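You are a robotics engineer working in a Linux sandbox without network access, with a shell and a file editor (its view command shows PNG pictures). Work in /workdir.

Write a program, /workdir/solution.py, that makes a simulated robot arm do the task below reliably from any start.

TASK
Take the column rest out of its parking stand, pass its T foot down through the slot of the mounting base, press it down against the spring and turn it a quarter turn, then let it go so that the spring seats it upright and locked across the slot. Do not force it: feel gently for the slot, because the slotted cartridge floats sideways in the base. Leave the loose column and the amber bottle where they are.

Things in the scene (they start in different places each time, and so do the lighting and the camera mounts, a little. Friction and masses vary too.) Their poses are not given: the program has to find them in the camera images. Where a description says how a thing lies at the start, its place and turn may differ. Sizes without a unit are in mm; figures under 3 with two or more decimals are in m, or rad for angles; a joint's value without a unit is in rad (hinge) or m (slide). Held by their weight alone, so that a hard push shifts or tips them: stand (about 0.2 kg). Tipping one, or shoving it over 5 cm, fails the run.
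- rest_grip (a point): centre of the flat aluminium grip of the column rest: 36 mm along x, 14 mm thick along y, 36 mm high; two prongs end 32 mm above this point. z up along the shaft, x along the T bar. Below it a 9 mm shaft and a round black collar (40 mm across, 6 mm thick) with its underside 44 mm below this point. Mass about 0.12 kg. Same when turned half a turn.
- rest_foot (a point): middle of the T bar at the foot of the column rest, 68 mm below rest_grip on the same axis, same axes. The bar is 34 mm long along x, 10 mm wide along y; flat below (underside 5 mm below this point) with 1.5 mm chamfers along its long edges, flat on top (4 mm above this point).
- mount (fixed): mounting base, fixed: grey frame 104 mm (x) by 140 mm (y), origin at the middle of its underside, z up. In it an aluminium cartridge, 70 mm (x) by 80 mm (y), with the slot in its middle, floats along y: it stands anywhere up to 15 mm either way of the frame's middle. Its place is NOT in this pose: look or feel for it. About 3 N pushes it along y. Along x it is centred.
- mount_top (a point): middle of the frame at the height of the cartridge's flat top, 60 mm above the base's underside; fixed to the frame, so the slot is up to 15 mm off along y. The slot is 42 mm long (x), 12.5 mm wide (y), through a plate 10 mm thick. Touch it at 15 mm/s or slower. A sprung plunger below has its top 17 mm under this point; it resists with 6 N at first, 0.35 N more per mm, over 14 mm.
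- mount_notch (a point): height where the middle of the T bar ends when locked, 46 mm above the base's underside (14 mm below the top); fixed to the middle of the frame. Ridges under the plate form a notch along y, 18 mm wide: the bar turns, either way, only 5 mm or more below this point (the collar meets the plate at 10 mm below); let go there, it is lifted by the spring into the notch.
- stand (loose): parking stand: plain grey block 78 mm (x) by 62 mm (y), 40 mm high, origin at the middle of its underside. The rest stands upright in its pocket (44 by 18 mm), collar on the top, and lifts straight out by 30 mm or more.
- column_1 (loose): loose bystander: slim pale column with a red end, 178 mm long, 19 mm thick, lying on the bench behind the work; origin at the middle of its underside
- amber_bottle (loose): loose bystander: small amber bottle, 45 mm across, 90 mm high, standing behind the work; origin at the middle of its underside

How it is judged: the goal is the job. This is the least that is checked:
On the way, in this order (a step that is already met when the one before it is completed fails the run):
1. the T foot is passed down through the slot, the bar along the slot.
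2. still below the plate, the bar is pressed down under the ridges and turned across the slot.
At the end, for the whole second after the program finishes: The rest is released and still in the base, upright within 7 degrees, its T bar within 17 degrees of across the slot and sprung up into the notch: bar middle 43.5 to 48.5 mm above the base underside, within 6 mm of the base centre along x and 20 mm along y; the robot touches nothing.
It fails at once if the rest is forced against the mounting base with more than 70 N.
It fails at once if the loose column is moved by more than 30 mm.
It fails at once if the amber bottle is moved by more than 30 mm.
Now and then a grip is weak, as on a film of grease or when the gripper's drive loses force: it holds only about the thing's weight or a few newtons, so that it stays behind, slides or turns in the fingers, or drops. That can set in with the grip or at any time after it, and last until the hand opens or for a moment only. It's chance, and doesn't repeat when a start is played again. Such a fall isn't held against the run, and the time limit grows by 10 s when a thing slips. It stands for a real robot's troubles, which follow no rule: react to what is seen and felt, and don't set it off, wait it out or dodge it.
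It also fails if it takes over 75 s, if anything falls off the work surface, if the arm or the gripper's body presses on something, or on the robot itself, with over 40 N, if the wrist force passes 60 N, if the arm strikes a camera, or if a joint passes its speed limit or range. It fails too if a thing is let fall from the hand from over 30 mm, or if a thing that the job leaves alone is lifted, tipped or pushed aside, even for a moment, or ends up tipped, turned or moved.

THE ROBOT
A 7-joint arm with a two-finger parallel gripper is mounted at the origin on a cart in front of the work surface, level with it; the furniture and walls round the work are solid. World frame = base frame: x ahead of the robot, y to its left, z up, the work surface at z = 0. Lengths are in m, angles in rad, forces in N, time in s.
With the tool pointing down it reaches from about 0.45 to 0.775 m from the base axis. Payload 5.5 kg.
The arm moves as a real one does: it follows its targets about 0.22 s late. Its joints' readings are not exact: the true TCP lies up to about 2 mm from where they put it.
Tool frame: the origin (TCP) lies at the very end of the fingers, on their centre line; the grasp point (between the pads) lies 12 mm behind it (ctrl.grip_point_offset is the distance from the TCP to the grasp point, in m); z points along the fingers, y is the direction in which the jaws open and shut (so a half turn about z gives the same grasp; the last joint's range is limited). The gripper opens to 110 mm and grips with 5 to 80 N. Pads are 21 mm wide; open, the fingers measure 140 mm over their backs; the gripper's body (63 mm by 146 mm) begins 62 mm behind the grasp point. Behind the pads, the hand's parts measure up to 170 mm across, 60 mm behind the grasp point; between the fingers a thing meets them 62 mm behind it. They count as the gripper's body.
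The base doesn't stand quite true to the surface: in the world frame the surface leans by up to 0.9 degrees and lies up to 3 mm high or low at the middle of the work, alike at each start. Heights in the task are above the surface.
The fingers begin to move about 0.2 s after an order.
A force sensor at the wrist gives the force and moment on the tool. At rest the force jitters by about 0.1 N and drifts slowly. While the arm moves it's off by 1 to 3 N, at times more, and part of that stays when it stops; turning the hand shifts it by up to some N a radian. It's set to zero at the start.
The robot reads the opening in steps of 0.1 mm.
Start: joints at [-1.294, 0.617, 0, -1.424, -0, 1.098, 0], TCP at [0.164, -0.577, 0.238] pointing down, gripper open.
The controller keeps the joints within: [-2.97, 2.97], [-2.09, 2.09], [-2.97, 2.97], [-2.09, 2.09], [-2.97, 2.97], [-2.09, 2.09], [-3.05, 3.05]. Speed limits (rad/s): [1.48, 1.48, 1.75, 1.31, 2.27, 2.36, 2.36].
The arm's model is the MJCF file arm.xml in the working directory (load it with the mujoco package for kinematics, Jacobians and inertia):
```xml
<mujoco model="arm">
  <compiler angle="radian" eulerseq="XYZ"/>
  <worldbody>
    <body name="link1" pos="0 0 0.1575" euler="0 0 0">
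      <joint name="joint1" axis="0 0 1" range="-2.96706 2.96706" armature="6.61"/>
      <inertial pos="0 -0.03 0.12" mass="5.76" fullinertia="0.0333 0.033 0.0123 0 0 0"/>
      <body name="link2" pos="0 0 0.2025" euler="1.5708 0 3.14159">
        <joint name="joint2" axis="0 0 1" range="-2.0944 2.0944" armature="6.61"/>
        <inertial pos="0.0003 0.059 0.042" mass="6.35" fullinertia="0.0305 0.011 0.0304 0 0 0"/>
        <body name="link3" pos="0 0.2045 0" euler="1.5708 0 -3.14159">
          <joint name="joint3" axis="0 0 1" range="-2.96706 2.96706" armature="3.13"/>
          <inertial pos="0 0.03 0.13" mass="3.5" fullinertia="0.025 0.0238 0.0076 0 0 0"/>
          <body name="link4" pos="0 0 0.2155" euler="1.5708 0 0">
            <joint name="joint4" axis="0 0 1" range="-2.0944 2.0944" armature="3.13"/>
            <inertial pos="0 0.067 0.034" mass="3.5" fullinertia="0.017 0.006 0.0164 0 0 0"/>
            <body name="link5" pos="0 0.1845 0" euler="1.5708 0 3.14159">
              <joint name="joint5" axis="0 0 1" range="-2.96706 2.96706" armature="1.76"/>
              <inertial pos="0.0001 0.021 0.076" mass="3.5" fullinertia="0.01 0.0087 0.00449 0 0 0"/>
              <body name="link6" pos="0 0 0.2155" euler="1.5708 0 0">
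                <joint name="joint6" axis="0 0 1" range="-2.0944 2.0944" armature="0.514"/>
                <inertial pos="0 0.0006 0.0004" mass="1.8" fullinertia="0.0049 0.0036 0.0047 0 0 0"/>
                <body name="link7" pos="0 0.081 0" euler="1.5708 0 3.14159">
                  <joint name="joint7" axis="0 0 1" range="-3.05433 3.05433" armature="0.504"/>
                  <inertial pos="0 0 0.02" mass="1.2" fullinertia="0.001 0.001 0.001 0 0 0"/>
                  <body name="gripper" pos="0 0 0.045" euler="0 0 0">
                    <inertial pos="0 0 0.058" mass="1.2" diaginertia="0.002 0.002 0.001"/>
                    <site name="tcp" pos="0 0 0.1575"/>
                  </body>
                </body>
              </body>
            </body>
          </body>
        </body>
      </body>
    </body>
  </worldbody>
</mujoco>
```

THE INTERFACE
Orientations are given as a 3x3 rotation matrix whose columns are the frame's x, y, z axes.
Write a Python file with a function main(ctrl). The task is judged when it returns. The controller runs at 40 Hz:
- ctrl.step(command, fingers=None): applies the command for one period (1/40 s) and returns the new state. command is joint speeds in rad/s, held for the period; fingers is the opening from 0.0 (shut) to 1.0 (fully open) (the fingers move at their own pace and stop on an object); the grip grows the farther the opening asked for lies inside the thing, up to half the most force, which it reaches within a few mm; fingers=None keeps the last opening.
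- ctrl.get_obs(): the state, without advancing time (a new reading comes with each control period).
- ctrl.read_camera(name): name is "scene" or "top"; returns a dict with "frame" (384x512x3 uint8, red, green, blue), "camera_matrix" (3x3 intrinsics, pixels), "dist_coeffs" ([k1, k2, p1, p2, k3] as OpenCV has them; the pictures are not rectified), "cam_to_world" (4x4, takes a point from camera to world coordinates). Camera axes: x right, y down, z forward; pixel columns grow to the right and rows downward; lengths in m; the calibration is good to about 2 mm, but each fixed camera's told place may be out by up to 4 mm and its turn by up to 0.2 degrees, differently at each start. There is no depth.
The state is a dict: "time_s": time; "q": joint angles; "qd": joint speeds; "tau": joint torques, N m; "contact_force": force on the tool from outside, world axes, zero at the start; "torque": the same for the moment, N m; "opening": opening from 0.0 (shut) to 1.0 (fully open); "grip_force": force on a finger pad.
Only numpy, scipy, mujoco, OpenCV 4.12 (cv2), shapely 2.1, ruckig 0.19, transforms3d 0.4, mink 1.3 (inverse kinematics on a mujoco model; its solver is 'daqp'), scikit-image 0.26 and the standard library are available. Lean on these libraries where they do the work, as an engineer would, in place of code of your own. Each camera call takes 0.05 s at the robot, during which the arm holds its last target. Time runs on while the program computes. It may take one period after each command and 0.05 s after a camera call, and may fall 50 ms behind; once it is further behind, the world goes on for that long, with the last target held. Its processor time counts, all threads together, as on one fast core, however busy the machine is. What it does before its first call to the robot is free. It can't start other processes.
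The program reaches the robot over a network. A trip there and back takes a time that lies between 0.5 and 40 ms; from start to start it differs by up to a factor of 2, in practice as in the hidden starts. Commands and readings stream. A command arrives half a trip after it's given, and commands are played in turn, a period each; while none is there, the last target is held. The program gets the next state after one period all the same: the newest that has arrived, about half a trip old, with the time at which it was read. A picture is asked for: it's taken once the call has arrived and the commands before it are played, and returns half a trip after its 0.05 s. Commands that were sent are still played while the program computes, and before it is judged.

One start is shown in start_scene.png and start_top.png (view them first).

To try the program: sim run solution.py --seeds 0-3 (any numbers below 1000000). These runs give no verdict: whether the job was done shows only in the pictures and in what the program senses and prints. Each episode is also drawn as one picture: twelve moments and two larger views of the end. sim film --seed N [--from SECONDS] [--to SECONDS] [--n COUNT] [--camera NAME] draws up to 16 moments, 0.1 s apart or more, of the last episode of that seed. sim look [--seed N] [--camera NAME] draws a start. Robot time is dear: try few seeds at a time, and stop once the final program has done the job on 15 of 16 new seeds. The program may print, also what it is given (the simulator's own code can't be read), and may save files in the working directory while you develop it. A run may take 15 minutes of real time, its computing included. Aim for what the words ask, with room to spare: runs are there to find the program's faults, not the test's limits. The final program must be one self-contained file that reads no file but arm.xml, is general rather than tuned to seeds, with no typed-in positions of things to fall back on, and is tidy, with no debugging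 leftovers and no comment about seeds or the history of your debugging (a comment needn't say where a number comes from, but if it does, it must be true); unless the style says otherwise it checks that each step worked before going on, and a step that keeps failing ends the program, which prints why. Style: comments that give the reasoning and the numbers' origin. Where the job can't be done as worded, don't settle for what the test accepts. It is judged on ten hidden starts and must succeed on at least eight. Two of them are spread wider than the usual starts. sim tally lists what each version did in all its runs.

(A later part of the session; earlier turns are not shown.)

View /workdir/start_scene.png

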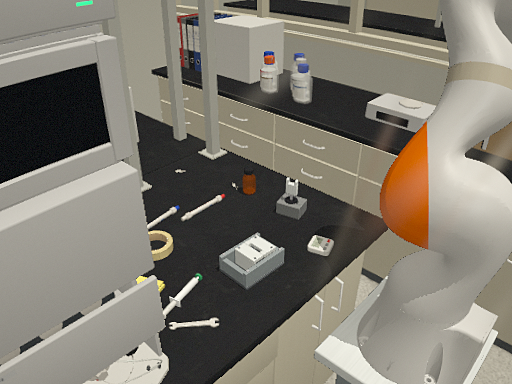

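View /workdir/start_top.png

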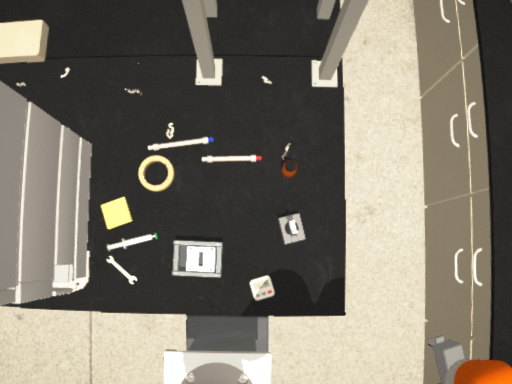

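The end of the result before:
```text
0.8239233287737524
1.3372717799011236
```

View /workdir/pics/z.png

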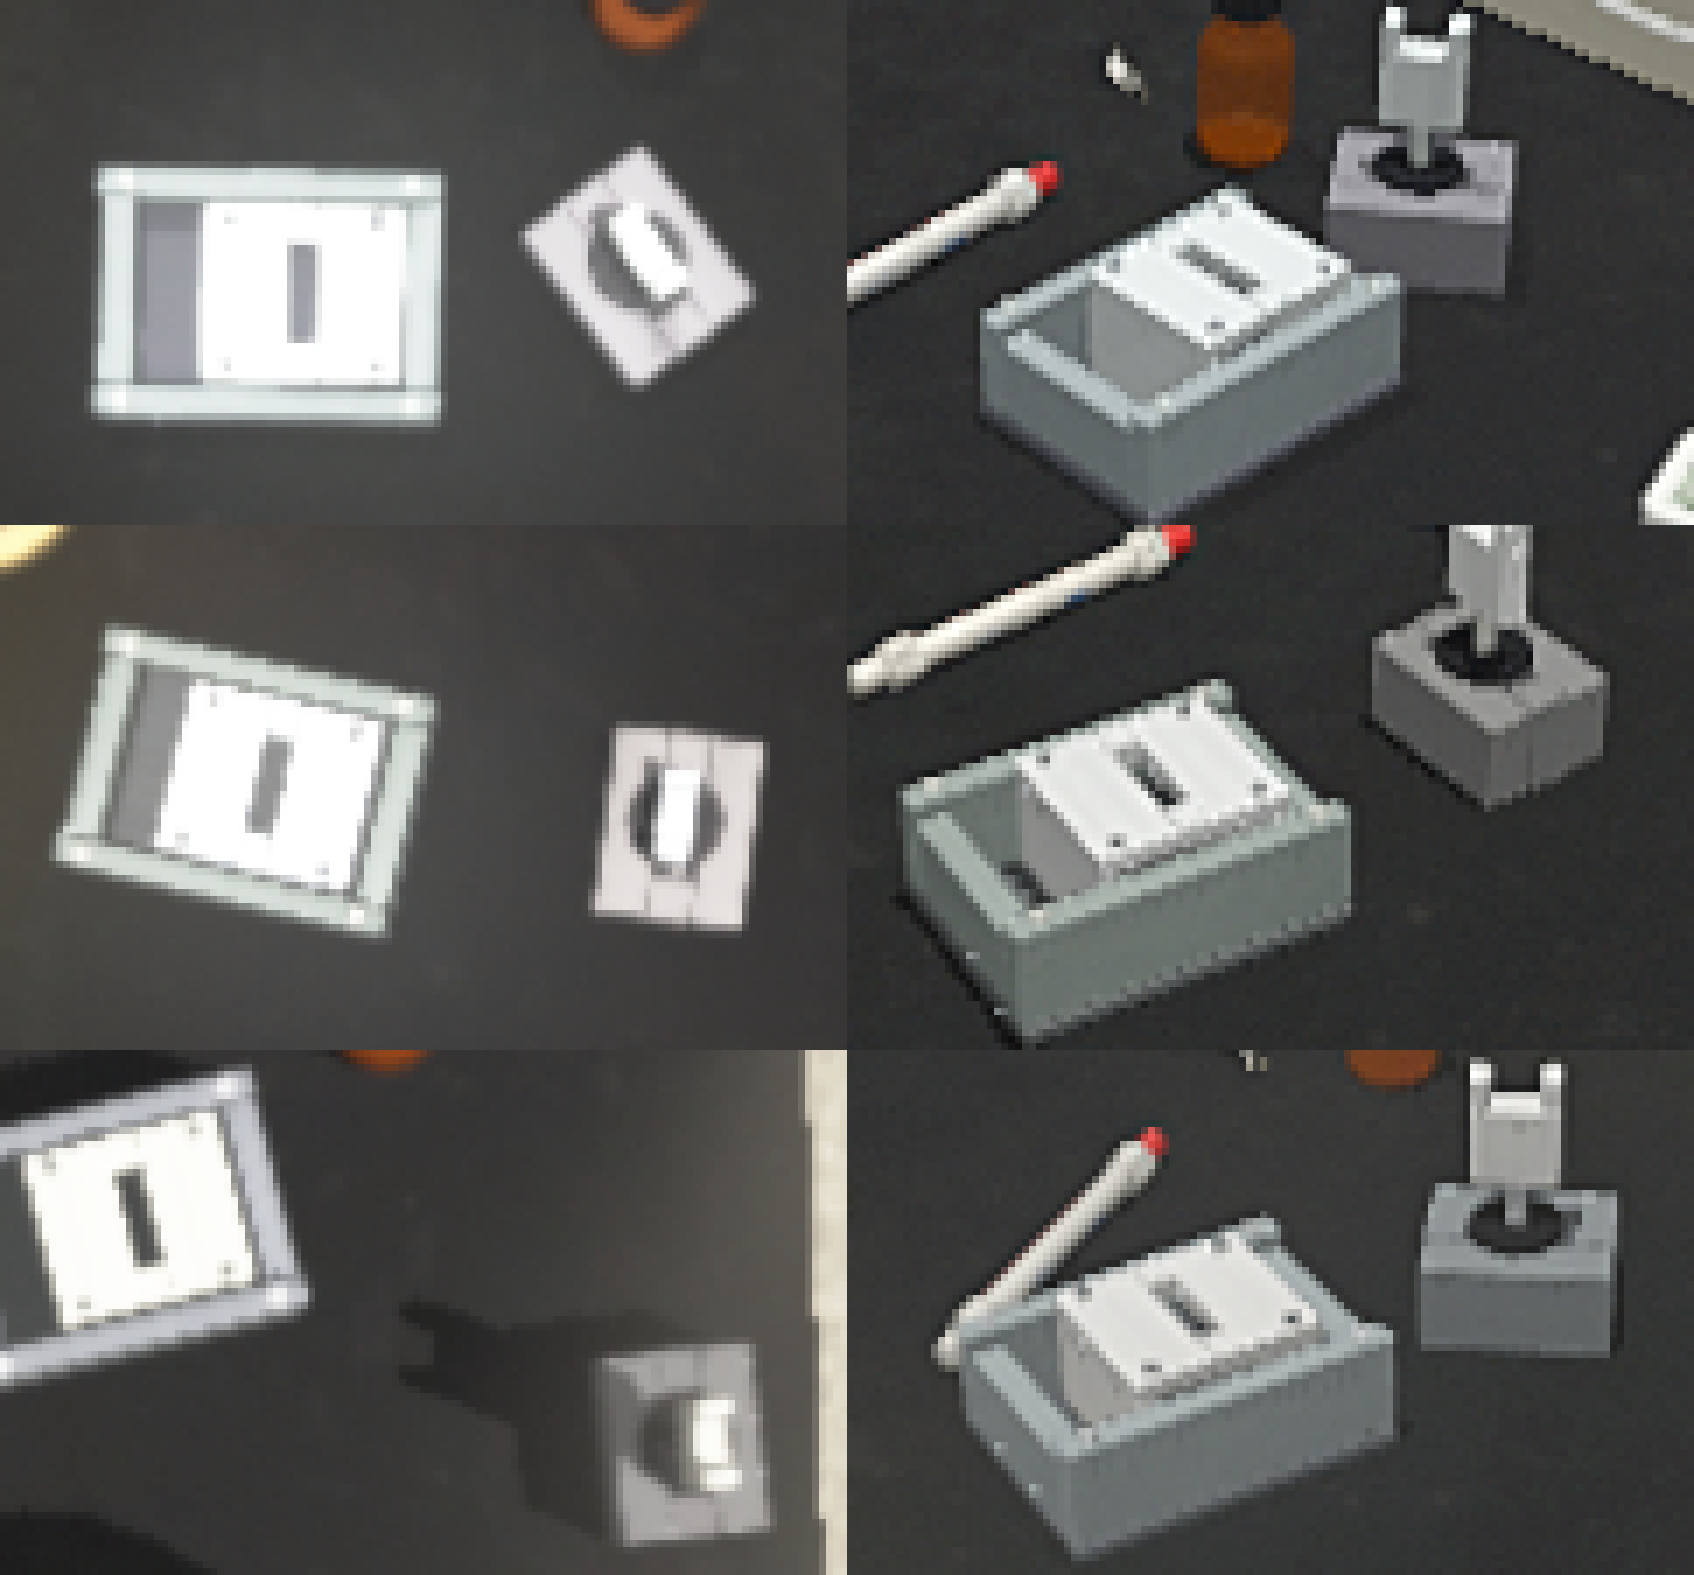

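```bash
cd /workdir; cat > vis.py <<'E'
import cv2
import numpy as np
from scipy.optimize import least_squares
from scipy.spatial.transform import Rotation
cv2.setNumThreads(1)
MM = 1e-3

def pose(xyz=(0, 0, 0), yaw=0.0, pitch=0.0, roll=0.0):
    T = np.eye(4)
    T[:3, :3] = Rotation.from_euler("ZYX", [yaw, pitch, roll]).as_matrix()
    T[:3, 3] = xyz
    return T

def apply(T, points):
    return np.asarray(points, float) @ T[:3, :3].T + T[:3, 3]

class Prism:
    def __init__(self, name, outline, z0, z1):
        outline = np.asarray(outline, float)
        n = len(outline)
        self.vertices = np.vstack([np.c_[outline, np.full(n, z)] for z in (z0, z1)]) * MM
        self.faces = [np.arange(n), np.arange(n, 2 * n)]
        self.labels = [(name, "under"), (name, "top")]
        normals = [(0, 0, -1), (0, 0, 1)]
        for i in range(n):
            j = (i + 1) % n
            dx, dy = outline[j] - outline[i]
            self.faces.append(np.array([i, j, n + j, n + i]))
            self.labels.append((name, i if n == 4 else 0))
            normals.append((dy, -dx, 0))
        self.normals = np.array(normals, float)
        self.offsets = np.sum(self.normals * self.vertices[[f[0] for f in self.faces]], axis=1)
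        self.bounds = self.vertices.min(0), self.vertices.max(0)

def box(name, sx, sy, z0, z1, x=0.0, y=0.0):
    return Prism(name, np.array([(-1, -1), (1, -1), (1, 1), (-1, 1)]) * (sx / 2, sy / 2) + (x, y), z0, z1)

def disc(name, d, z0, z1, n=16):
    a = np.arange(n) * 2 * np.pi / n
    return Prism(name, np.c_[np.cos(a), np.sin(a)] * d / 2, z0, z1)

REST = [box("bar", 34, 10, -73, -64), disc("shaft", 9, -64, -44, 8), disc("collar", 40, -44, -38),
        disc("shaft", 9, -38, -18, 8), box("grip", 36, 14, -18, 18),
        box("grip", 6, 14, 18, 32, x=-15), box("grip", 6, 14, 18, 32, x=15)]
STAND = [box("stand", 78, 62, 0, 40)]

def mount_model(T, shift, hr=48, he=44, wr=16, we=13):
    y = shift / MM
    parts = [box("frame", wr, 140, 0, hr, x=s * (52 - wr / 2)) for s in (-1, 1)]
    parts += [box("frame", 70, we, 0, he, y=s * (70 - we / 2)) for s in (-1, 1)]
    parts.append(box("cartridge", 70, 80, 5, 60, y=y))
    return [(T, [box("floor", 100, 136, 0, 5)], (2,)), (T, parts, (0, 1)), (T, [box("slot", 42, 12.5, 60, 60, y=y)], (2,))]

class View:
    def __init__(self, shots, blur):
        s = shots[0]
        self.image = np.mean([x["frame"] for x in shots], axis=0, dtype=np.float32)
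        self.K, self.dist, self.to_world = s["camera_matrix"], s["dist_coeffs"], s["cam_to_world"].copy()
        self.blur = blur
    def project(self, points, to_world=None):
        T = self.to_world if to_world is None else to_world
        local = (np.reshape(points, (-1, 3)) - T[:3, 3]) @ T[:3, :3]
        return cv2.projectPoints(local, np.zeros(3), np.zeros(3), self.K, self.dist)[0][:, 0]
    def polygons(self, model):
        out = []
        for T, parts, axes in model:
            eye = (self.to_world[:3, 3] - T[:3, 3]) @ T[:3, :3]
            parts = sorted(parts, key=lambda p: tuple(-np.abs(eye - np.clip(eye, *p.bounds))[list(axes)]))
            px = self.project(apply(T, np.vstack([p.vertices for p in parts])))
            for p in parts:
                out += [(p.labels[i], px[p.faces[i]]) for i in np.flatnonzero(p.normals @ eye > p.offsets)]
                px = px[len(p.vertices):]
        return out

SS = 5
class Patch:
    def __init__(self, view, model, margin, backdrop=None):
        self.view = view
        polys = view.polygons(model)
        px = np.vstack([p for _, p in polys])
        size = np.array(view.image.shape[1::-1])
        self.lo = np.clip(px.min(0).astype(int) - margin, 0, size - 2)
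        hi = np.clip(px.max(0).astype(int) + margin + 2, self.lo + 2, size)
        win = np.s_[self.lo[1]:hi[1], self.lo[0]:hi[0]]
        self.seen = view.image[win]
        self.ids = {l: i + 1 for i, l in enumerate(dict.fromkeys(l for l, _ in polys))}
        lab = self.draw(model)
        cover = np.stack([self.shrink((lab == i).astype(np.float32)) for i in range(len(self.ids) + 1)], -1)
        self.mask = cv2.dilate((cover[..., 0] < .7).astype(np.uint8), cv2.getStructuringElement(cv2.MORPH_ELLIPSE, (2 * margin + 1,) * 2)) > 0
        self.back = np.zeros_like(self.seen) if backdrop is None else backdrop[win]
        A = cover[self.mask]; b = (self.seen - cover[..., :1] * self.back)[self.mask]
        w = np.ones(len(A))
        for _ in range(3):
            Aw = A * w[:, None]
            col = np.linalg.solve(Aw.T @ A + 1e-2 * np.eye(A.shape[1]), Aw.T @ b + 1e-2 * 128)
            col[1:] = np.clip(col[1:], 0, 280)
            e2 = np.mean((A @ col - b) ** 2, 1)
            w = 1 / (1 + e2 / 25 ** 2)
        self.w = np.sqrt(w)[:, None]
        self.cost = np.mean(np.log1p(e2 / 25 ** 2))
        self.palette = np.zeros((256, 4), np.float32)
        self.palette[:, :3] = 128
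        self.palette[:len(col), :3] = col
        self.palette[0, 3] = 1
    def draw(self, model):
        h, w = self.seen.shape[:2]
        lab = np.zeros((h * SS, w * SS), np.uint8)
        for l, px in self.view.polygons(model):
            cv2.fillConvexPoly(lab, np.rint(((px - self.lo + .5) * SS - .5) * 16).astype(np.int32), self.ids.get(l, 255), shift=4)
        return lab
    def shrink(self, fine):
        return cv2.GaussianBlur(cv2.resize(fine, self.seen.shape[1::-1], interpolation=cv2.INTER_AREA), (5, 5), self.view.blur)
    def render(self, model):
        im = self.shrink(self.palette.take(self.draw(model), axis=0))
        return im[..., :3] + im[..., 3:] * self.back
    def residual(self, model):
        return ((self.render(model) - self.seen)[self.mask] * self.w).ravel()

def fit(views, build, x0, steps, sigma=None, rounds=6, noise=60.):
    x0 = np.array(x0, float); x = x0.copy(); steps = np.array(steps, float)
    prior = (steps / (steps * 20 if sigma is None else np.array(sigma))) ** 2
    for _ in range(rounds):
        patches = [Patch(v, build(x), 3) for v in views]
        def res(x):
            m = build(x)
            return np.concatenate([p.residual(m) for p in patches]) / noise
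        J = np.array([(res(x + d) - res(x - d)) / 2 for d in np.diag(steps)])
        dx = -np.linalg.solve(J @ J.T + np.diag(prior), J @ res(x) + prior * (x - x0) / steps)
        x += np.clip(dx, -4, 4) * steps
        if np.abs(dx).max() < .08: break
    return x, patches

def candidates(view, templ, z, count):
    cell = 3 * MM
    xs, ys = np.arange(.25, .95, cell), np.arange(-.6, .6, cell)
    g = np.stack(np.meshgrid(xs, ys, [z], indexing="ij"), -1).reshape(-1, 3)
    m = view.project(g).reshape(len(xs), len(ys), 2).astype(np.float32)
    plan = cv2.remap(np.sqrt(view.image.mean(2)), m, None, cv2.INTER_LINEAR)
    r = int(np.hypot(*templ[0][:2]) / 2 / 3) + 3
    u, v = np.mgrid[-r:r + 1, -r:r + 1] * 3.
    yaws = np.radians(np.arange(-90, 90, 6)); sc = []
    for a in yaws:
        x, y = u * np.cos(a) + v * np.sin(a), v * np.cos(a) - u * np.sin(a)
        t = np.zeros(u.shape, np.float32)
        for sx, sy, shade in templ: t[(abs(x) < sx / 2) & (abs(y) < sy / 2)] = shade
        sc.append(cv2.matchTemplate(plan, t, cv2.TM_CCOEFF_NORMED))
    sc = np.array(sc); best = sc.max(0); out = []
    for _ in range(count):
        i, j = np.unravel_index(best.argmax(), best.shape)
        out.append((xs[i + r], ys[j + r], yaws[sc[:, i, j].argmax()], best[i, j]))
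        cv2.circle(best, (int(j), int(i)), 15, -1, -1)
    return out
E
cat > t1.py <<'E'
from vis import *
import pickle,time
np.set_printoptions(precision=2,suppress=True,linewidth=200)
tiles=[];D=[]
for s in range(24):
    d=pickle.load(open(f'data/s{s}.pkl','rb')); top=View(d['top'],.65); sc=View(d['scene'],.5)
    t=time.process_time()
    cm=candidates(top,[(104,140,.8),(70,70,1)],.05,2); cs=candidates(top,[(78,62,1),(36,36,.6)],.04,3)
    print(s,np.array(cm).ravel(),'|',np.array(cs).ravel(),round(time.process_time()-t,2))
    R=[];row=[]
    for v in (top,sc):
        x,p=fit([v],lambda x:mount_model(pose((x[0],x[1],0),x[2]),x[3]),R[0] if R else [*cm[0][:3],0],[MM,MM,.015,MM],rounds=15); R.append(x)
    x,p=fit([sc],lambda x:mount_model(pose((x[0],x[1],0),x[2]),*x[3:]),[*x,48,44,16,13],[MM,MM,.015,MM,1,1,1,1],rounds=10);D.append(x[4:])
    print('   mount',R[0]*[1e3,1e3,57.3,1e3],(x[:4]-R[0])*[1e3,1e3,57.3,1e3],x[4:])
    row+=[p[0].seen,p[0].render(mount_model(pose((x[0],x[1],0),x[2]),*x[3:]))]
    R=[]
    b=lambda x:[(pose((x[0],x[1],0),x[2]),STAND,(2,)),(pose((x[0],x[1],0),x[2])@pose((x[3],x[4],.084),x[5]),REST,(2,0))]
    for v in (top,sc):
        x,p=fit([v],b,R[0] if R else [*cs[0][:3],0,0,0],[MM,MM,.03,MM,MM,.05],rounds=15); R.append(x)
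        row+=[p[0].seen,p[0].render(b(x))]
    k=[1e3,1e3,57.3]*2
    print('   stand',R[0]*k,(R[1]-R[0])*k,round(time.process_time()-t,2))
    tiles.append(np.hstack([cv2.resize(i,(240,240),interpolation=0) for i in row]))
print(np.median(D,0))
cv2.imwrite('pics/z.png',np.vstack([tiles[i] for i in (0,3,6,9,14,20)])[...,::-1].clip(0,255).astype('u1'))
E
OPENBLAS_NUM_THREADS=1 python t1.py
```

View /workdir/pics/z.png

```text
0 [ 0.56  0.03 -0.31  0.94  0.38  0.44  0.31  0.63] | [ 0.52 -0.12  0.63  0.91  0.56  0.3  -1.26  0.81  0.35 -0.13  0.31  0.8 ] 0.14
   mount [560.32  32.48 -16.52  -5.03] [-6.58 -2.64 -0.84  0.02] [48.29 40.5  14.11 14.98]
   stand [ 515.73 -120.72   35.5     0.99    0.56    2.05] [-11.47   1.35   0.45   0.76  -0.57   1.16] 0.75
1 [0.41 0.11 0.63 0.92 0.37 0.44 0.31 0.62] | [ 0.54 -0.2  -0.1   0.89  0.56  0.31 -1.26  0.81  0.35 -0.13 -1.26  0.79] 0.11
   mount [406.07 116.99  37.22 -11.89] [ 4.16 -4.79 -0.03  6.51] [45.29 38.78 15.63 13.37]
   stand [ 543.64 -197.32   -4.04   -3.13    0.74   -0.68] [ 0.31  1.87 -1.71 -0.05  0.91 -4.76] 0.64
2 [ 0.57  0.04 -0.21  0.92  0.37  0.44  0.21  0.66] | [ 0.63 -0.3  -0.1   0.88  0.56  0.3  -1.26  0.81  0.35 -0.13  0.31  0.79] 0.11
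   mount [570.93  44.05 -11.85  -9.01] [-5.28  2.79 -0.86  2.56] [47.09 37.18 13.87 15.38]
   stand [ 627.75 -300.28   -2.69   -0.32   -1.74   -3.29] [-14.47  11.85  -1.66   8.07  -4.28   2.8 ] 0.73
3 [0.52 0.04 0.31 0.95 0.37 0.44 0.31 0.63] | [ 0.51 -0.27  0.52  0.93  0.56  0.3  -1.26  0.81  0.34 -0.13  0.31  0.79] 0.11
   mount [515.58  39.68  15.97 -12.95] [5.15 1.32 0.24 2.97] [48.45 40.34 13.28 14.19]
   stand [ 513.44 -268.33   28.95   -0.48    0.81   -2.26] [ 2.3   3.22  0.33 -0.93 -2.08 -5.19] 0.7
4 [ 0.51 -0.04 -0.21  0.96  0.37  0.44  0.31  0.64] | [ 0.48 -0.21  0.84  0.93  0.56  0.3  -1.26  0.82  0.35 -0.13  0.31  0.79] 0.11
   mount [504.42 -38.26 -12.76  -8.71] [ 5.17 -3.01 -0.04  2.9 ] [48.65 40.78 13.73 14.19]
   stand [ 481.13 -213.28   46.16    0.53    1.18   -0.48] [ 4.12 -0.15 -0.81 -0.45 -0.19  2.82] 0.64
5 [0.46 0.02 0.   0.95 0.38 0.43 1.47 0.66] | [ 0.37 -0.26 -0.73  0.92  0.56  0.3  -1.26  0.81  0.35 -0.13  0.31  0.79] 0.11
   mount [457.35  23.26  -1.03 -14.61] [ 5.01  0.14 -0.14  2.06] [50.51 42.97 13.95 13.75]
   stand [ 368.08 -264.7   -41.39    0.65    0.94    2.12] [ 4.4   1.81  0.39  1.66 -1.61 -0.85] 0.73
6 [ 0.46 -0.02  0.1   0.94  0.37  0.44  0.31  0.66] | [ 0.56  0.3  -1.26  0.82  0.35 -0.13 -1.57  0.79  0.52 -0.33  0.42  0.7 ] 0.11
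   mount [461.44 -17.37   4.15  -4.44] [ 5.95 -2.75  0.18  6.22] [46.79 38.02 13.28 14.11]
   stand [558.38 299.75 -70.38   2.88  -2.3   -5.04] [-11.64  17.94   3.16  21.61   6.07 -22.13] 0.78
7 [ 0.52  0.08 -0.1   0.95  0.37  0.44  0.42  0.63] | [ 0.53 -0.22  0.63  0.91  0.56  0.3  -1.26  0.81  0.35 -0.13  0.31  0.79] 0.12
   mount [517.57  75.67  -4.38 -11.43] [-7.35  2.5  -0.28  1.4 ] [50.29 42.42 13.92 14.39]
   stand [ 530.99 -218.51   34.55    0.41   -0.63   -2.44] [-9.96  5.69  0.02 -0.37 -2.13  2.83] 0.76
8 [0.51 0.08 0.52 0.94 0.37 0.44 0.21 0.66] | [ 0.41 -0.29 -0.73  0.91  0.56  0.3  -1.26  0.81  0.35 -0.13  0.31  0.79] 0.12
   mount [508.54  75.86  27.92  -4.12] [ 8.97 -3.8  -0.01  3.41] [48.8  40.04 13.44 13.96]
   stand [ 411.31 -288.54  -38.69   -0.72   -0.01   -1.7 ] [ 5.93 -0.24 -0.4   0.34 -1.94  3.71] 0.6
9 [ 0.57 -0.01  0.52  0.94  0.38  0.44  0.21  0.67] | [ 0.65 -0.16 -0.42  0.91  0.57  0.3  -1.26  0.82  0.35 -0.13  0.31  0.79] 0.12
   mount [566.92  -6.7   27.11  -8.06] [-5.1  -2.88  0.37  7.47] [48.09 38.72 13.8  14.9 ]
   stand [ 645.82 -156.7   -23.09   -2.32   -0.67   -6.64] [-9.15  3.6  -0.58  1.35 -0.35  0.58] 0.8
10 [ 0.51  0.03 -0.1   0.94  0.4   0.43 -1.57  0.62] | [ 0.42 -0.28 -0.1   0.89  0.56  0.3  -1.26  0.81  0.35 -0.12 -1.26  0.79] 0.12
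   mount [504.94  31.64  -8.56 -10.3 ] [ 2.06 -2.9  -0.73  3.38] [48.34 39.29 13.93 14.83]
   stand [ 420.99 -279.69   -7.9     2.41    0.7     0.1 ] [-2.33  1.44 -2.06 -1.02 -0.01  2.57] 0.78
11 [ 0.58  0.01 -0.31  0.91  0.36  0.44  0.21  0.66] | [ 0.47 -0.22  0.42  0.88  0.55  0.3  -1.26  0.81  0.35 -0.13  0.31  0.8 ] 0.13
   mount [575.39  13.69 -15.53 -12.69] [ 4.71 -0.14 -0.48 -1.1 ] [47.89 37.95 14.22 15.34]
   stand [ 465.77 -214.88   23.22   -0.69   -0.75    1.37] [ 0.79  2.35  0.64  1.06 -1.1   0.23] 0.7
12 [ 0.45  0.02 -0.1   0.96  0.38  0.44  0.31  0.65] | [ 0.58 -0.19  0.94  0.91  0.56  0.3  -1.26  0.81  0.35 -0.13  0.31  0.79] 0.12
   mount [453.55  18.55  -7.15 -11.57] [-1.03 -6.17 -0.04  3.36] [49.51 40.31 13.59 14.39]
   stand [ 577.19 -194.11   51.41    1.79   -0.88   -4.09] [-0.1  -3.71 -0.58 -1.14 -2.1   2.36] 0.78
13 [ 0.55 -0.04  0.    0.95  0.37  0.44  0.31  0.63] | [ 0.56 -0.19  0.63  0.92  0.56  0.3  -1.26  0.81  0.35 -0.13 -1.26  0.79] 0.12
   mount [549.28 -36.34  -1.8  -13.55] [ 0.07 -5.62 -0.42  4.06] [47.72 40.8  13.21 12.37]
   stand [ 558.42 -186.21   35.54    1.87   -1.     -3.06] [-4.16 -1.36  0.95 -0.1  -0.94 -0.97] 0.72
14 [ 0.63 -0.03  0.52  0.95  0.37  0.44  0.31  0.64] | [ 0.39 -0.3   0.    0.88  0.55  0.31 -1.26  0.8   0.35 -0.13  0.31  0.77] 0.12
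   mount [631.11 -26.88  32.23  -7.95] [10.98 -7.9   0.13 10.62] [44.81 35.47 13.01 14.92]
   stand [ 390.67 -299.66    1.04    2.19    0.52   -1.78] [ 0.52  2.78  1.64 -1.63  0.16 -0.13] 0.78
15 [ 0.56 -0.03 -0.21  0.94  0.37  0.44  0.21  0.67] | [ 0.53 -0.26  0.    0.9   0.55  0.3  -1.26  0.82  0.34 -0.13  0.31  0.79] 0.13
   mount [558.23 -33.69 -14.49  -9.11] [-3.67 -1.97 -0.77  1.43] [50.26 42.82 14.06 14.32]
   stand [ 531.4  -257.06    1.51    1.95    0.09    3.29] [-7.78  2.13 -0.52  0.09  0.36 -6.55] 0.8
16 [0.56 0.05 0.   0.92 0.37 0.44 0.21 0.66] | [ 0.49 -0.19 -0.84  0.92  0.56  0.3  -1.26  0.81  0.35 -0.13 -1.26  0.79] 0.12
   mount [559.45  54.13   2.65  -8.63] [ 2.04  5.49 -0.36  4.43] [48.29 39.53 13.72 14.71]
   stand [ 493.36 -190.12  -46.59   -0.42   -1.4    -1.78] [-2.88 11.02 -3.53  1.17  0.64  1.35] 0.79
17 [0.5  0.07 0.1  0.93 0.5  0.02 0.   0.66] | [ 0.56 -0.28  0.1   0.89  0.55  0.3  -1.26  0.82  0.34 -0.13 -1.26  0.79] 0.13
   mount [496.9   68.99   4.46 -12.49] [ 9.37 -1.88 -0.73  5.1 ] [46.16 38.73 13.34 13.72]
   stand [ 560.05 -285.79    3.91   -2.96   -0.3    -3.43] [ 6.    1.74  4.67  1.12 -0.41 -0.48] 0.9
18 [ 0.52  0.07 -0.21  0.96  0.37  0.44  0.21  0.66] | [ 0.42 -0.26 -0.1   0.92  0.56  0.31 -1.26  0.81  0.35 -0.13 -1.26  0.79] 0.14
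   mount [516.53  68.98 -12.2   -5.05] [-2.19 -4.92 -0.84  2.75] [47.64 39.38 13.59 14.93]
   stand [ 418.79 -260.43   -7.04   -1.08   -0.74    1.64] [-6.53  0.5  -0.88  0.2  -1.07  1.6 ] 0.88
19 [ 0.54  0.07 -0.21  0.94  0.37  0.44  0.21  0.66] | [ 0.51 -0.1  -0.1   0.91  0.56  0.31 -1.26  0.81  0.35 -0.13  0.31  0.79] 0.15
   mount [535.11  73.83 -13.81 -11.45] [-0.46 -5.01 -0.33  2.52] [47.03 38.84 13.86 14.99]
   stand [ 513.9  -104.37   -8.49    2.34    1.56    0.34] [-4.46 -1.62 -1.19 -1.34  0.18 -4.83] 0.95
20 [ 0.57 -0.09  0.21  0.88  0.58 -0.13  0.1   0.61] | [ 0.56  0.3  -1.26  0.8   0.34 -0.13  0.31  0.79  0.48 -0.32  0.1   0.76] 0.14
   mount [575.32 -86.01  12.86  -9.88] [ 6.32 -3.91 -0.26  3.88] [47.4  39.94 16.02 13.44]
   stand [554.72 295.78 -70.17   3.72   0.69  -1.58] [-11.51  25.48  -8.27  24.85   6.5   21.89] 0.88
21 [ 0.51 -0.03 -0.21  0.94  0.38  0.44  0.31  0.65] | [ 0.54 -0.2   0.73  0.89  0.56  0.31 -1.26  0.81  0.35 -0.13  0.31  0.8 ] 0.13
   mount [514.39 -31.17 -12.2   -7.99] [ 2.17 -8.21 -0.35  2.51] [48.76 40.25 13.4  13.9 ]
   stand [ 544.21 -198.12   41.63    1.77   -0.19    2.25] [ 0.21 -4.66 -0.27 -1.23 -0.49  4.46] 0.77
22 [0.57 0.04 0.31 0.94 0.37 0.44 0.31 0.65] | [ 0.53 -0.13 -0.42  0.93  0.56  0.3  -1.26  0.81  0.35 -0.13  0.31  0.8 ] 0.14
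   mount [571.51  38.53  20.05  -9.3 ] [-6.78  2.04 -0.37  4.49] [48.22 39.87 14.1  15.28]
   stand [ 526.68 -126.79  -22.36   -0.54    0.51   -0.04] [-8.79  7.99 -0.44 -0.41 -0.47 -3.07] 0.81
23 [ 0.52 -0.02 -0.21  0.92  0.38  0.44  0.31  0.64] | [ 0.42 -0.22  0.1   0.87  0.56  0.3  -1.26  0.81  0.35 -0.13  0.31  0.78] 0.13
   mount [519.66 -21.89 -10.61  -7.95] [-3.95 -0.12 -0.63  2.01] [49.48 36.8  14.1  21.43]
   stand [ 419.95 -214.93    4.45   -0.23   -1.44   -3.99] [-6.25  1.52  0.18  0.71  0.45 -2.  ] 0.76
[48.26 39.7  13.83 14.39]
```

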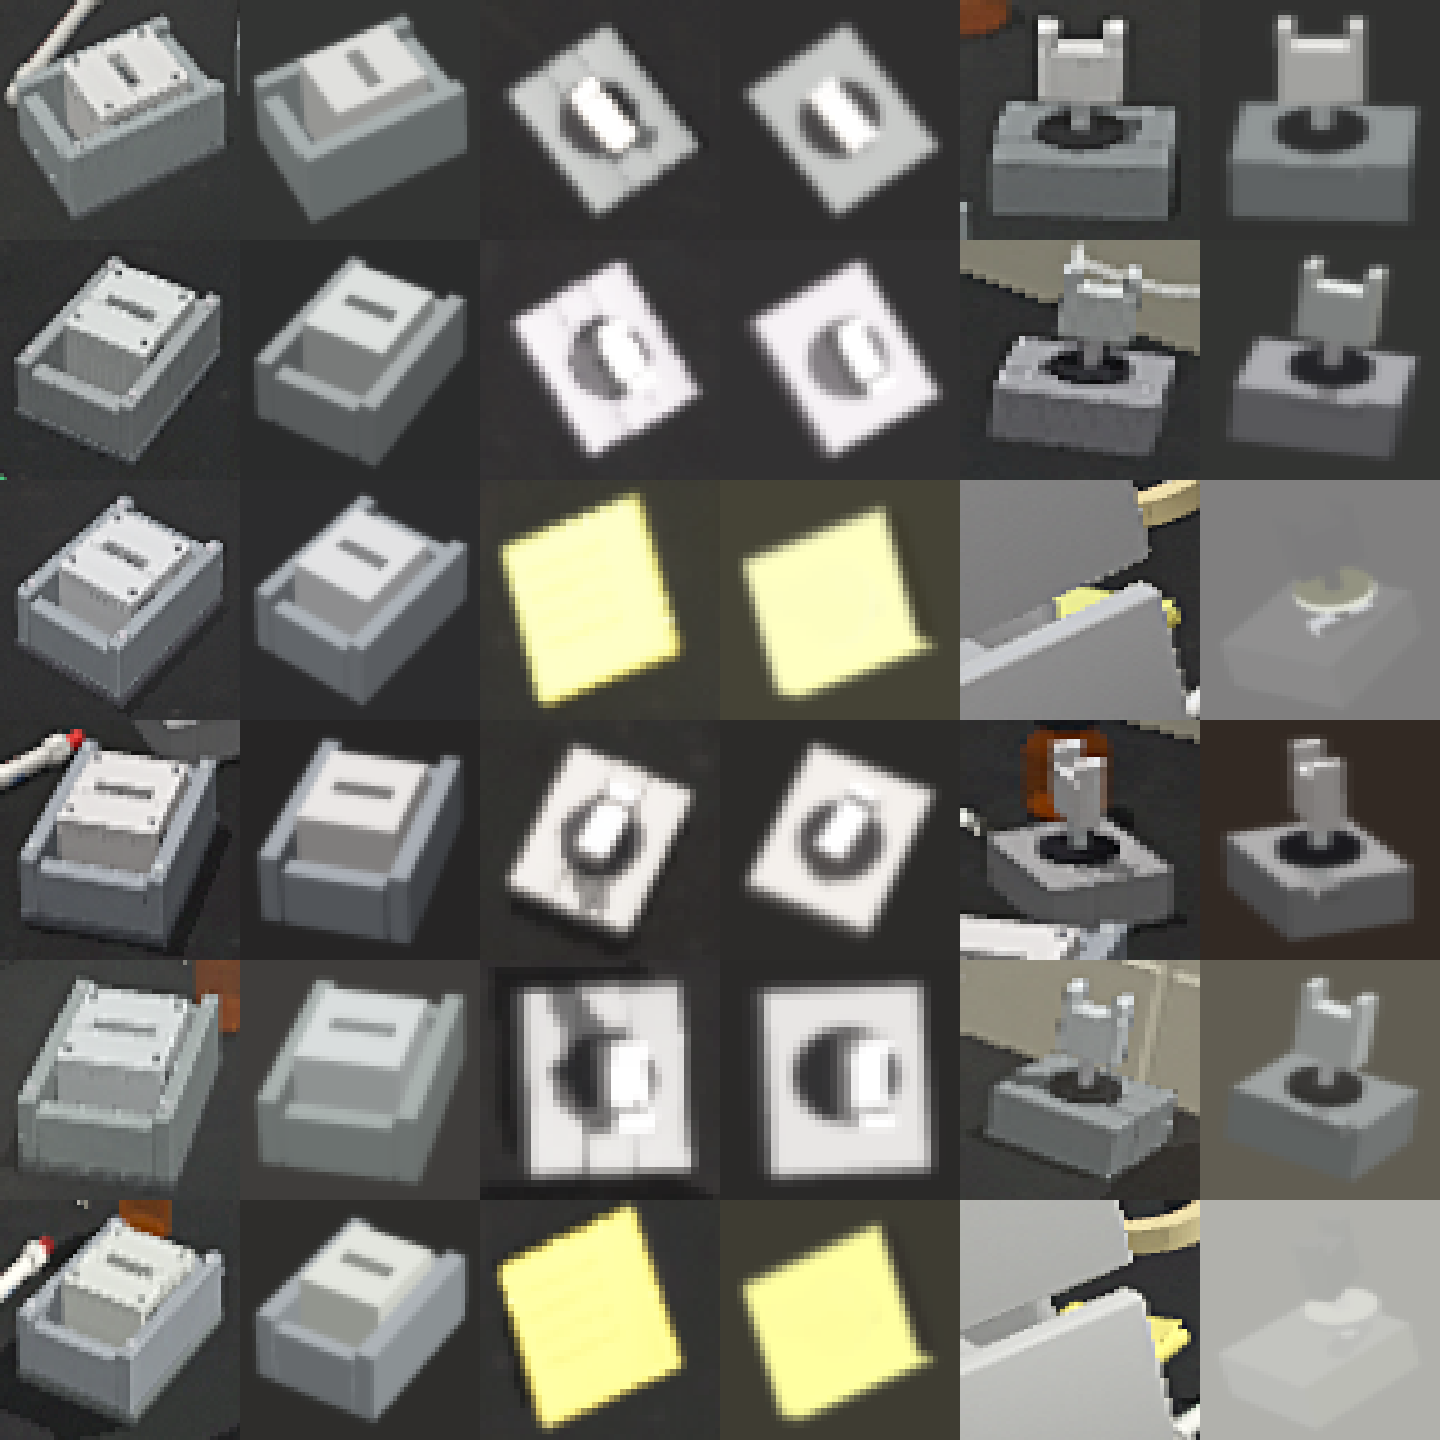

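```bash
cd /workdir; cat > t2.py <<'E'
from vis import *
import pickle,time
np.set_printoptions(precision=1,suppress=True,linewidth=200)
def mm(T, shift, hr=48, he=40, wr=14, we=14,hb=6,sl=0):
    y = shift / MM
    parts = [box("frame", wr, 140, hb, hr, x=s * (52 - wr / 2)) for s in (-1, 1)]
    parts += [box("frame", 104-2*wr, we, hb, he, y=s * (70 - we / 2)) for s in (-1, 1)]
    parts.append(box("cartridge", 70, 80, hb, 60, y=y))
    return [(T, [box("floor", 104, 140, 0, hb)], (2,)), (T, parts, (0, 1)), (T, [box("slot", 42, 12.5, 60, 60, y=y+sl)], (2,))]
tiles=[];D=[]
for s in range(24):
    d=pickle.load(open(f'data/s{s}.pkl','rb')); top=View(d['top'],.65); sc=View(d['scene'],.4)
    cm=candidates(top,[(104,140,.8),(70,70,1)],.05,2)
    b=lambda x:mm(pose((x[0],x[1],0),x[2]),*x[3:])
    xt,p=fit([top],b,[*cm[0][:3],0],[MM,MM,.015,MM],rounds=25)
    x=xt
    for i in range(3): x,p=fit([sc],b,x,[MM,MM,.015,MM],rounds=25)
    x1=x
    x=[*x,48,40,14,14,6,0]
    for i in range(3): x,p=fit([sc],b,x,[MM,MM,.015,MM,1,1,1,1,1,1],rounds=10)
    D.append(x[4:])
    print(s,xt*[1e3,1e3,57.3,1e3],(x1-xt)*[1e3,1e3,57.3,1e3],(x[:4]-xt)*[1e3,1e3,57.3,1e3],x[4:])
    if s in(3,9,14):
      row=[]
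      for v,xx in((sc,x),(top,xt)):
        P=Patch(v,b(xx),3);im=cv2.resize(P.seen,None,fx=8,fy=8,interpolation=0).astype('u1');im0=im.copy()
        for l,q in v.polygons(b(xx)):
            if l[1]=='top' or l[0]=='floor':cv2.polylines(im,[np.rint((q-P.lo+.5)*8-.5).astype('i4')],1,(255,0,0))
        row+=[cv2.resize(i,(460,460)) for i in (im0,im)]
      tiles.append(np.hstack(row))
print(np.median(D,0))
cv2.imwrite('pics/z.png',np.vstack(tiles)[...,::-1])
E
OPENBLAS_NUM_THREADS=1 python t2.py
```

View /workdir/pics/z.png

```text
0 [560.9  32.  -16.5  -4.7] [-7.7 -2.2 -0.8  0.1] [-10.7  -0.3  -0.9  -1.3] [51.5 41.2 14.5 14.8  7.6  0.9]
1 [406.5 117.4  37.2 -12. ] [ 3.3 -3.8 -0.4  4.9] [ 3.9 -4.3  0.3  5.8] [ 46.6  35.5  12.7  18.2  16.2 -11.1]
2 [571.6  43.7 -12.   -8.8] [-7.4  4.2 -0.7  1. ] [-9.9  5.4 -0.8  0.6] [50.5 38.9 14.  15.2  7.   3.2]
3 [516.1  40.   16.3 -13.1] [ 4.7  0.4 -0.3  3.3] [ 6.6 -0.3  0.2  4.2] [46.5 37.5 13.3 16.7 17.8 -6.4]
4 [504.1 -39.  -12.7  -8. ] [ 5.9 -3.1 -0.2  2.7] [ 3.3 -0.6 -0.2  1. ] [50.8 41.7 14.4 14.6  9.5  0.2]
5 [458.4  22.8  -1.  -14.2] [ 5.7 -1.7 -0.2  3.4] [ 2.9  1.3 -0.1  0.7] [51.5 43.6 14.2 13.3  8.2  0.2]
6 [461.4 -17.3   4.4  -4.5] [ 4.5 -1.  -0.3  4.3] [ 2.5  0.6 -0.3  2.3] [50.4 41.4 14.1 14.2  9.8  0.1]
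7 [517.7  76.   -4.2 -11.8] [-5.7  0.  -0.7  3.8] [-8.4  2.  -0.6  2. ] [51.  42.4 14.2 14.1  7.4  0.2]
8 [509.   75.9  28.   -4. ] [ 8.7 -4.1 -0.   4. ] [10.1 -5.7 -0.1  6.2] [ 47.5  38.   13.4  14.2  10.5 -12.6]
9 [567.3  -6.5  27.2  -8.1] [-6.1 -2.5 -0.   5.9] [-3.5 -4.9  0.4  9.3] [ 46.4  35.6  13.8  17.4  18.5 -10.6]
10 [505.7  31.7  -8.6 -10.6] [ 1.2 -2.9 -0.9  3.8] [-0.9 -2.3 -0.8  3.4] [50.5 39.7 15.9 13.4  6.3  0.7]
11 [576.   14.1 -15.3 -13.4] [ 3.8  0.1 -0.7 -1.3] [ 1.9  0.9 -0.5 -0.4] [49.7 39.3 14.5 14.9 10.2  4.5]
12 [453.4  18.5  -7.1 -11.6] [ 0.3 -6.7 -0.3  3.7] [-2.4 -4.3 -0.1  1.9] [51.4 42.  14.  14.7  7.7 -0.2]
13 [549.7 -36.4  -1.8 -13.4] [-0.8 -4.9 -0.7  2.5] [-2.8 -3.6 -0.5  1.2] [50.2 40.7 14.2 14.2  6.2  1.3]
14 [631.4 -26.6  32.3  -8.1] [ 6.3 -4.6 -0.1  4.8] [10.7 -8.3 -0.1 10.2] [44.7 34.5 13.7 17.6 21.4 -9.3]
15 [559.1 -33.7 -14.5  -9.2] [-2.8 -4.4 -1.2  3.5] [-6.9 -0.8 -0.9  1. ] [52.3 43.  14.6 14.5  9.   0.4]
16 [559.7  54.    3.   -8.6] [ 1.9  5.4 -0.9  4.5] [-0.4  6.8 -0.8  2.8] [50.3 40.3 14.2 15.4  8.6  0.3]
17 [497.1  69.1   4.  -12.7] [ 7.2 -1.1 -0.5  4.3] [ 6.5 -0.9 -0.4  3.5] [48.8 39.9 13.6 14.3 11.7  0.8]
18 [516.6  69.2 -12.4  -5.1] [-3.1 -4.8 -0.9  2.8] [-5.1 -3.8 -0.6  2. ] [50.3 39.7 13.9 14.7  6.5  0.4]
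19 [536.1  73.9 -13.6 -11.9] [-3.1 -4.7 -0.7  3.1] [-5.8 -2.8 -0.6  1.7] [51.  40.2 14.7 14.8  7.4  0.4]
20 [575.7 -85.8  12.8 -10. ] [ 5.  -4.1 -0.3  3.5] [ 4.3 -2.2 -0.3  1.2] [48.6 42.  17.  12.7  8.5  1.9]
21 [514.3 -31.2 -12.1  -7.8] [ 3.1 -8.4 -0.5  2.4] [-0.5 -6.3 -0.5  1.2] [51.5 41.3 14.  14.4  8.7  0. ]
22 [571.7  38.4  20.2  -9.2] [-7.   2.2 -0.6  3.8] [-5.7  0.6 -0.6  5.7] [47.2 37.1 14.5 16.9 15.9  0.3]
23 [520.  -22.2 -10.9  -7.7] [-2.9 -0.3 -0.3 -1.3] [-5.1  1.  -0.4 -0.3] [50.3 37.9 13.7 16.1 13.  -4.3]
[50.3 40.  14.2 14.7  8.9  0.3]
```

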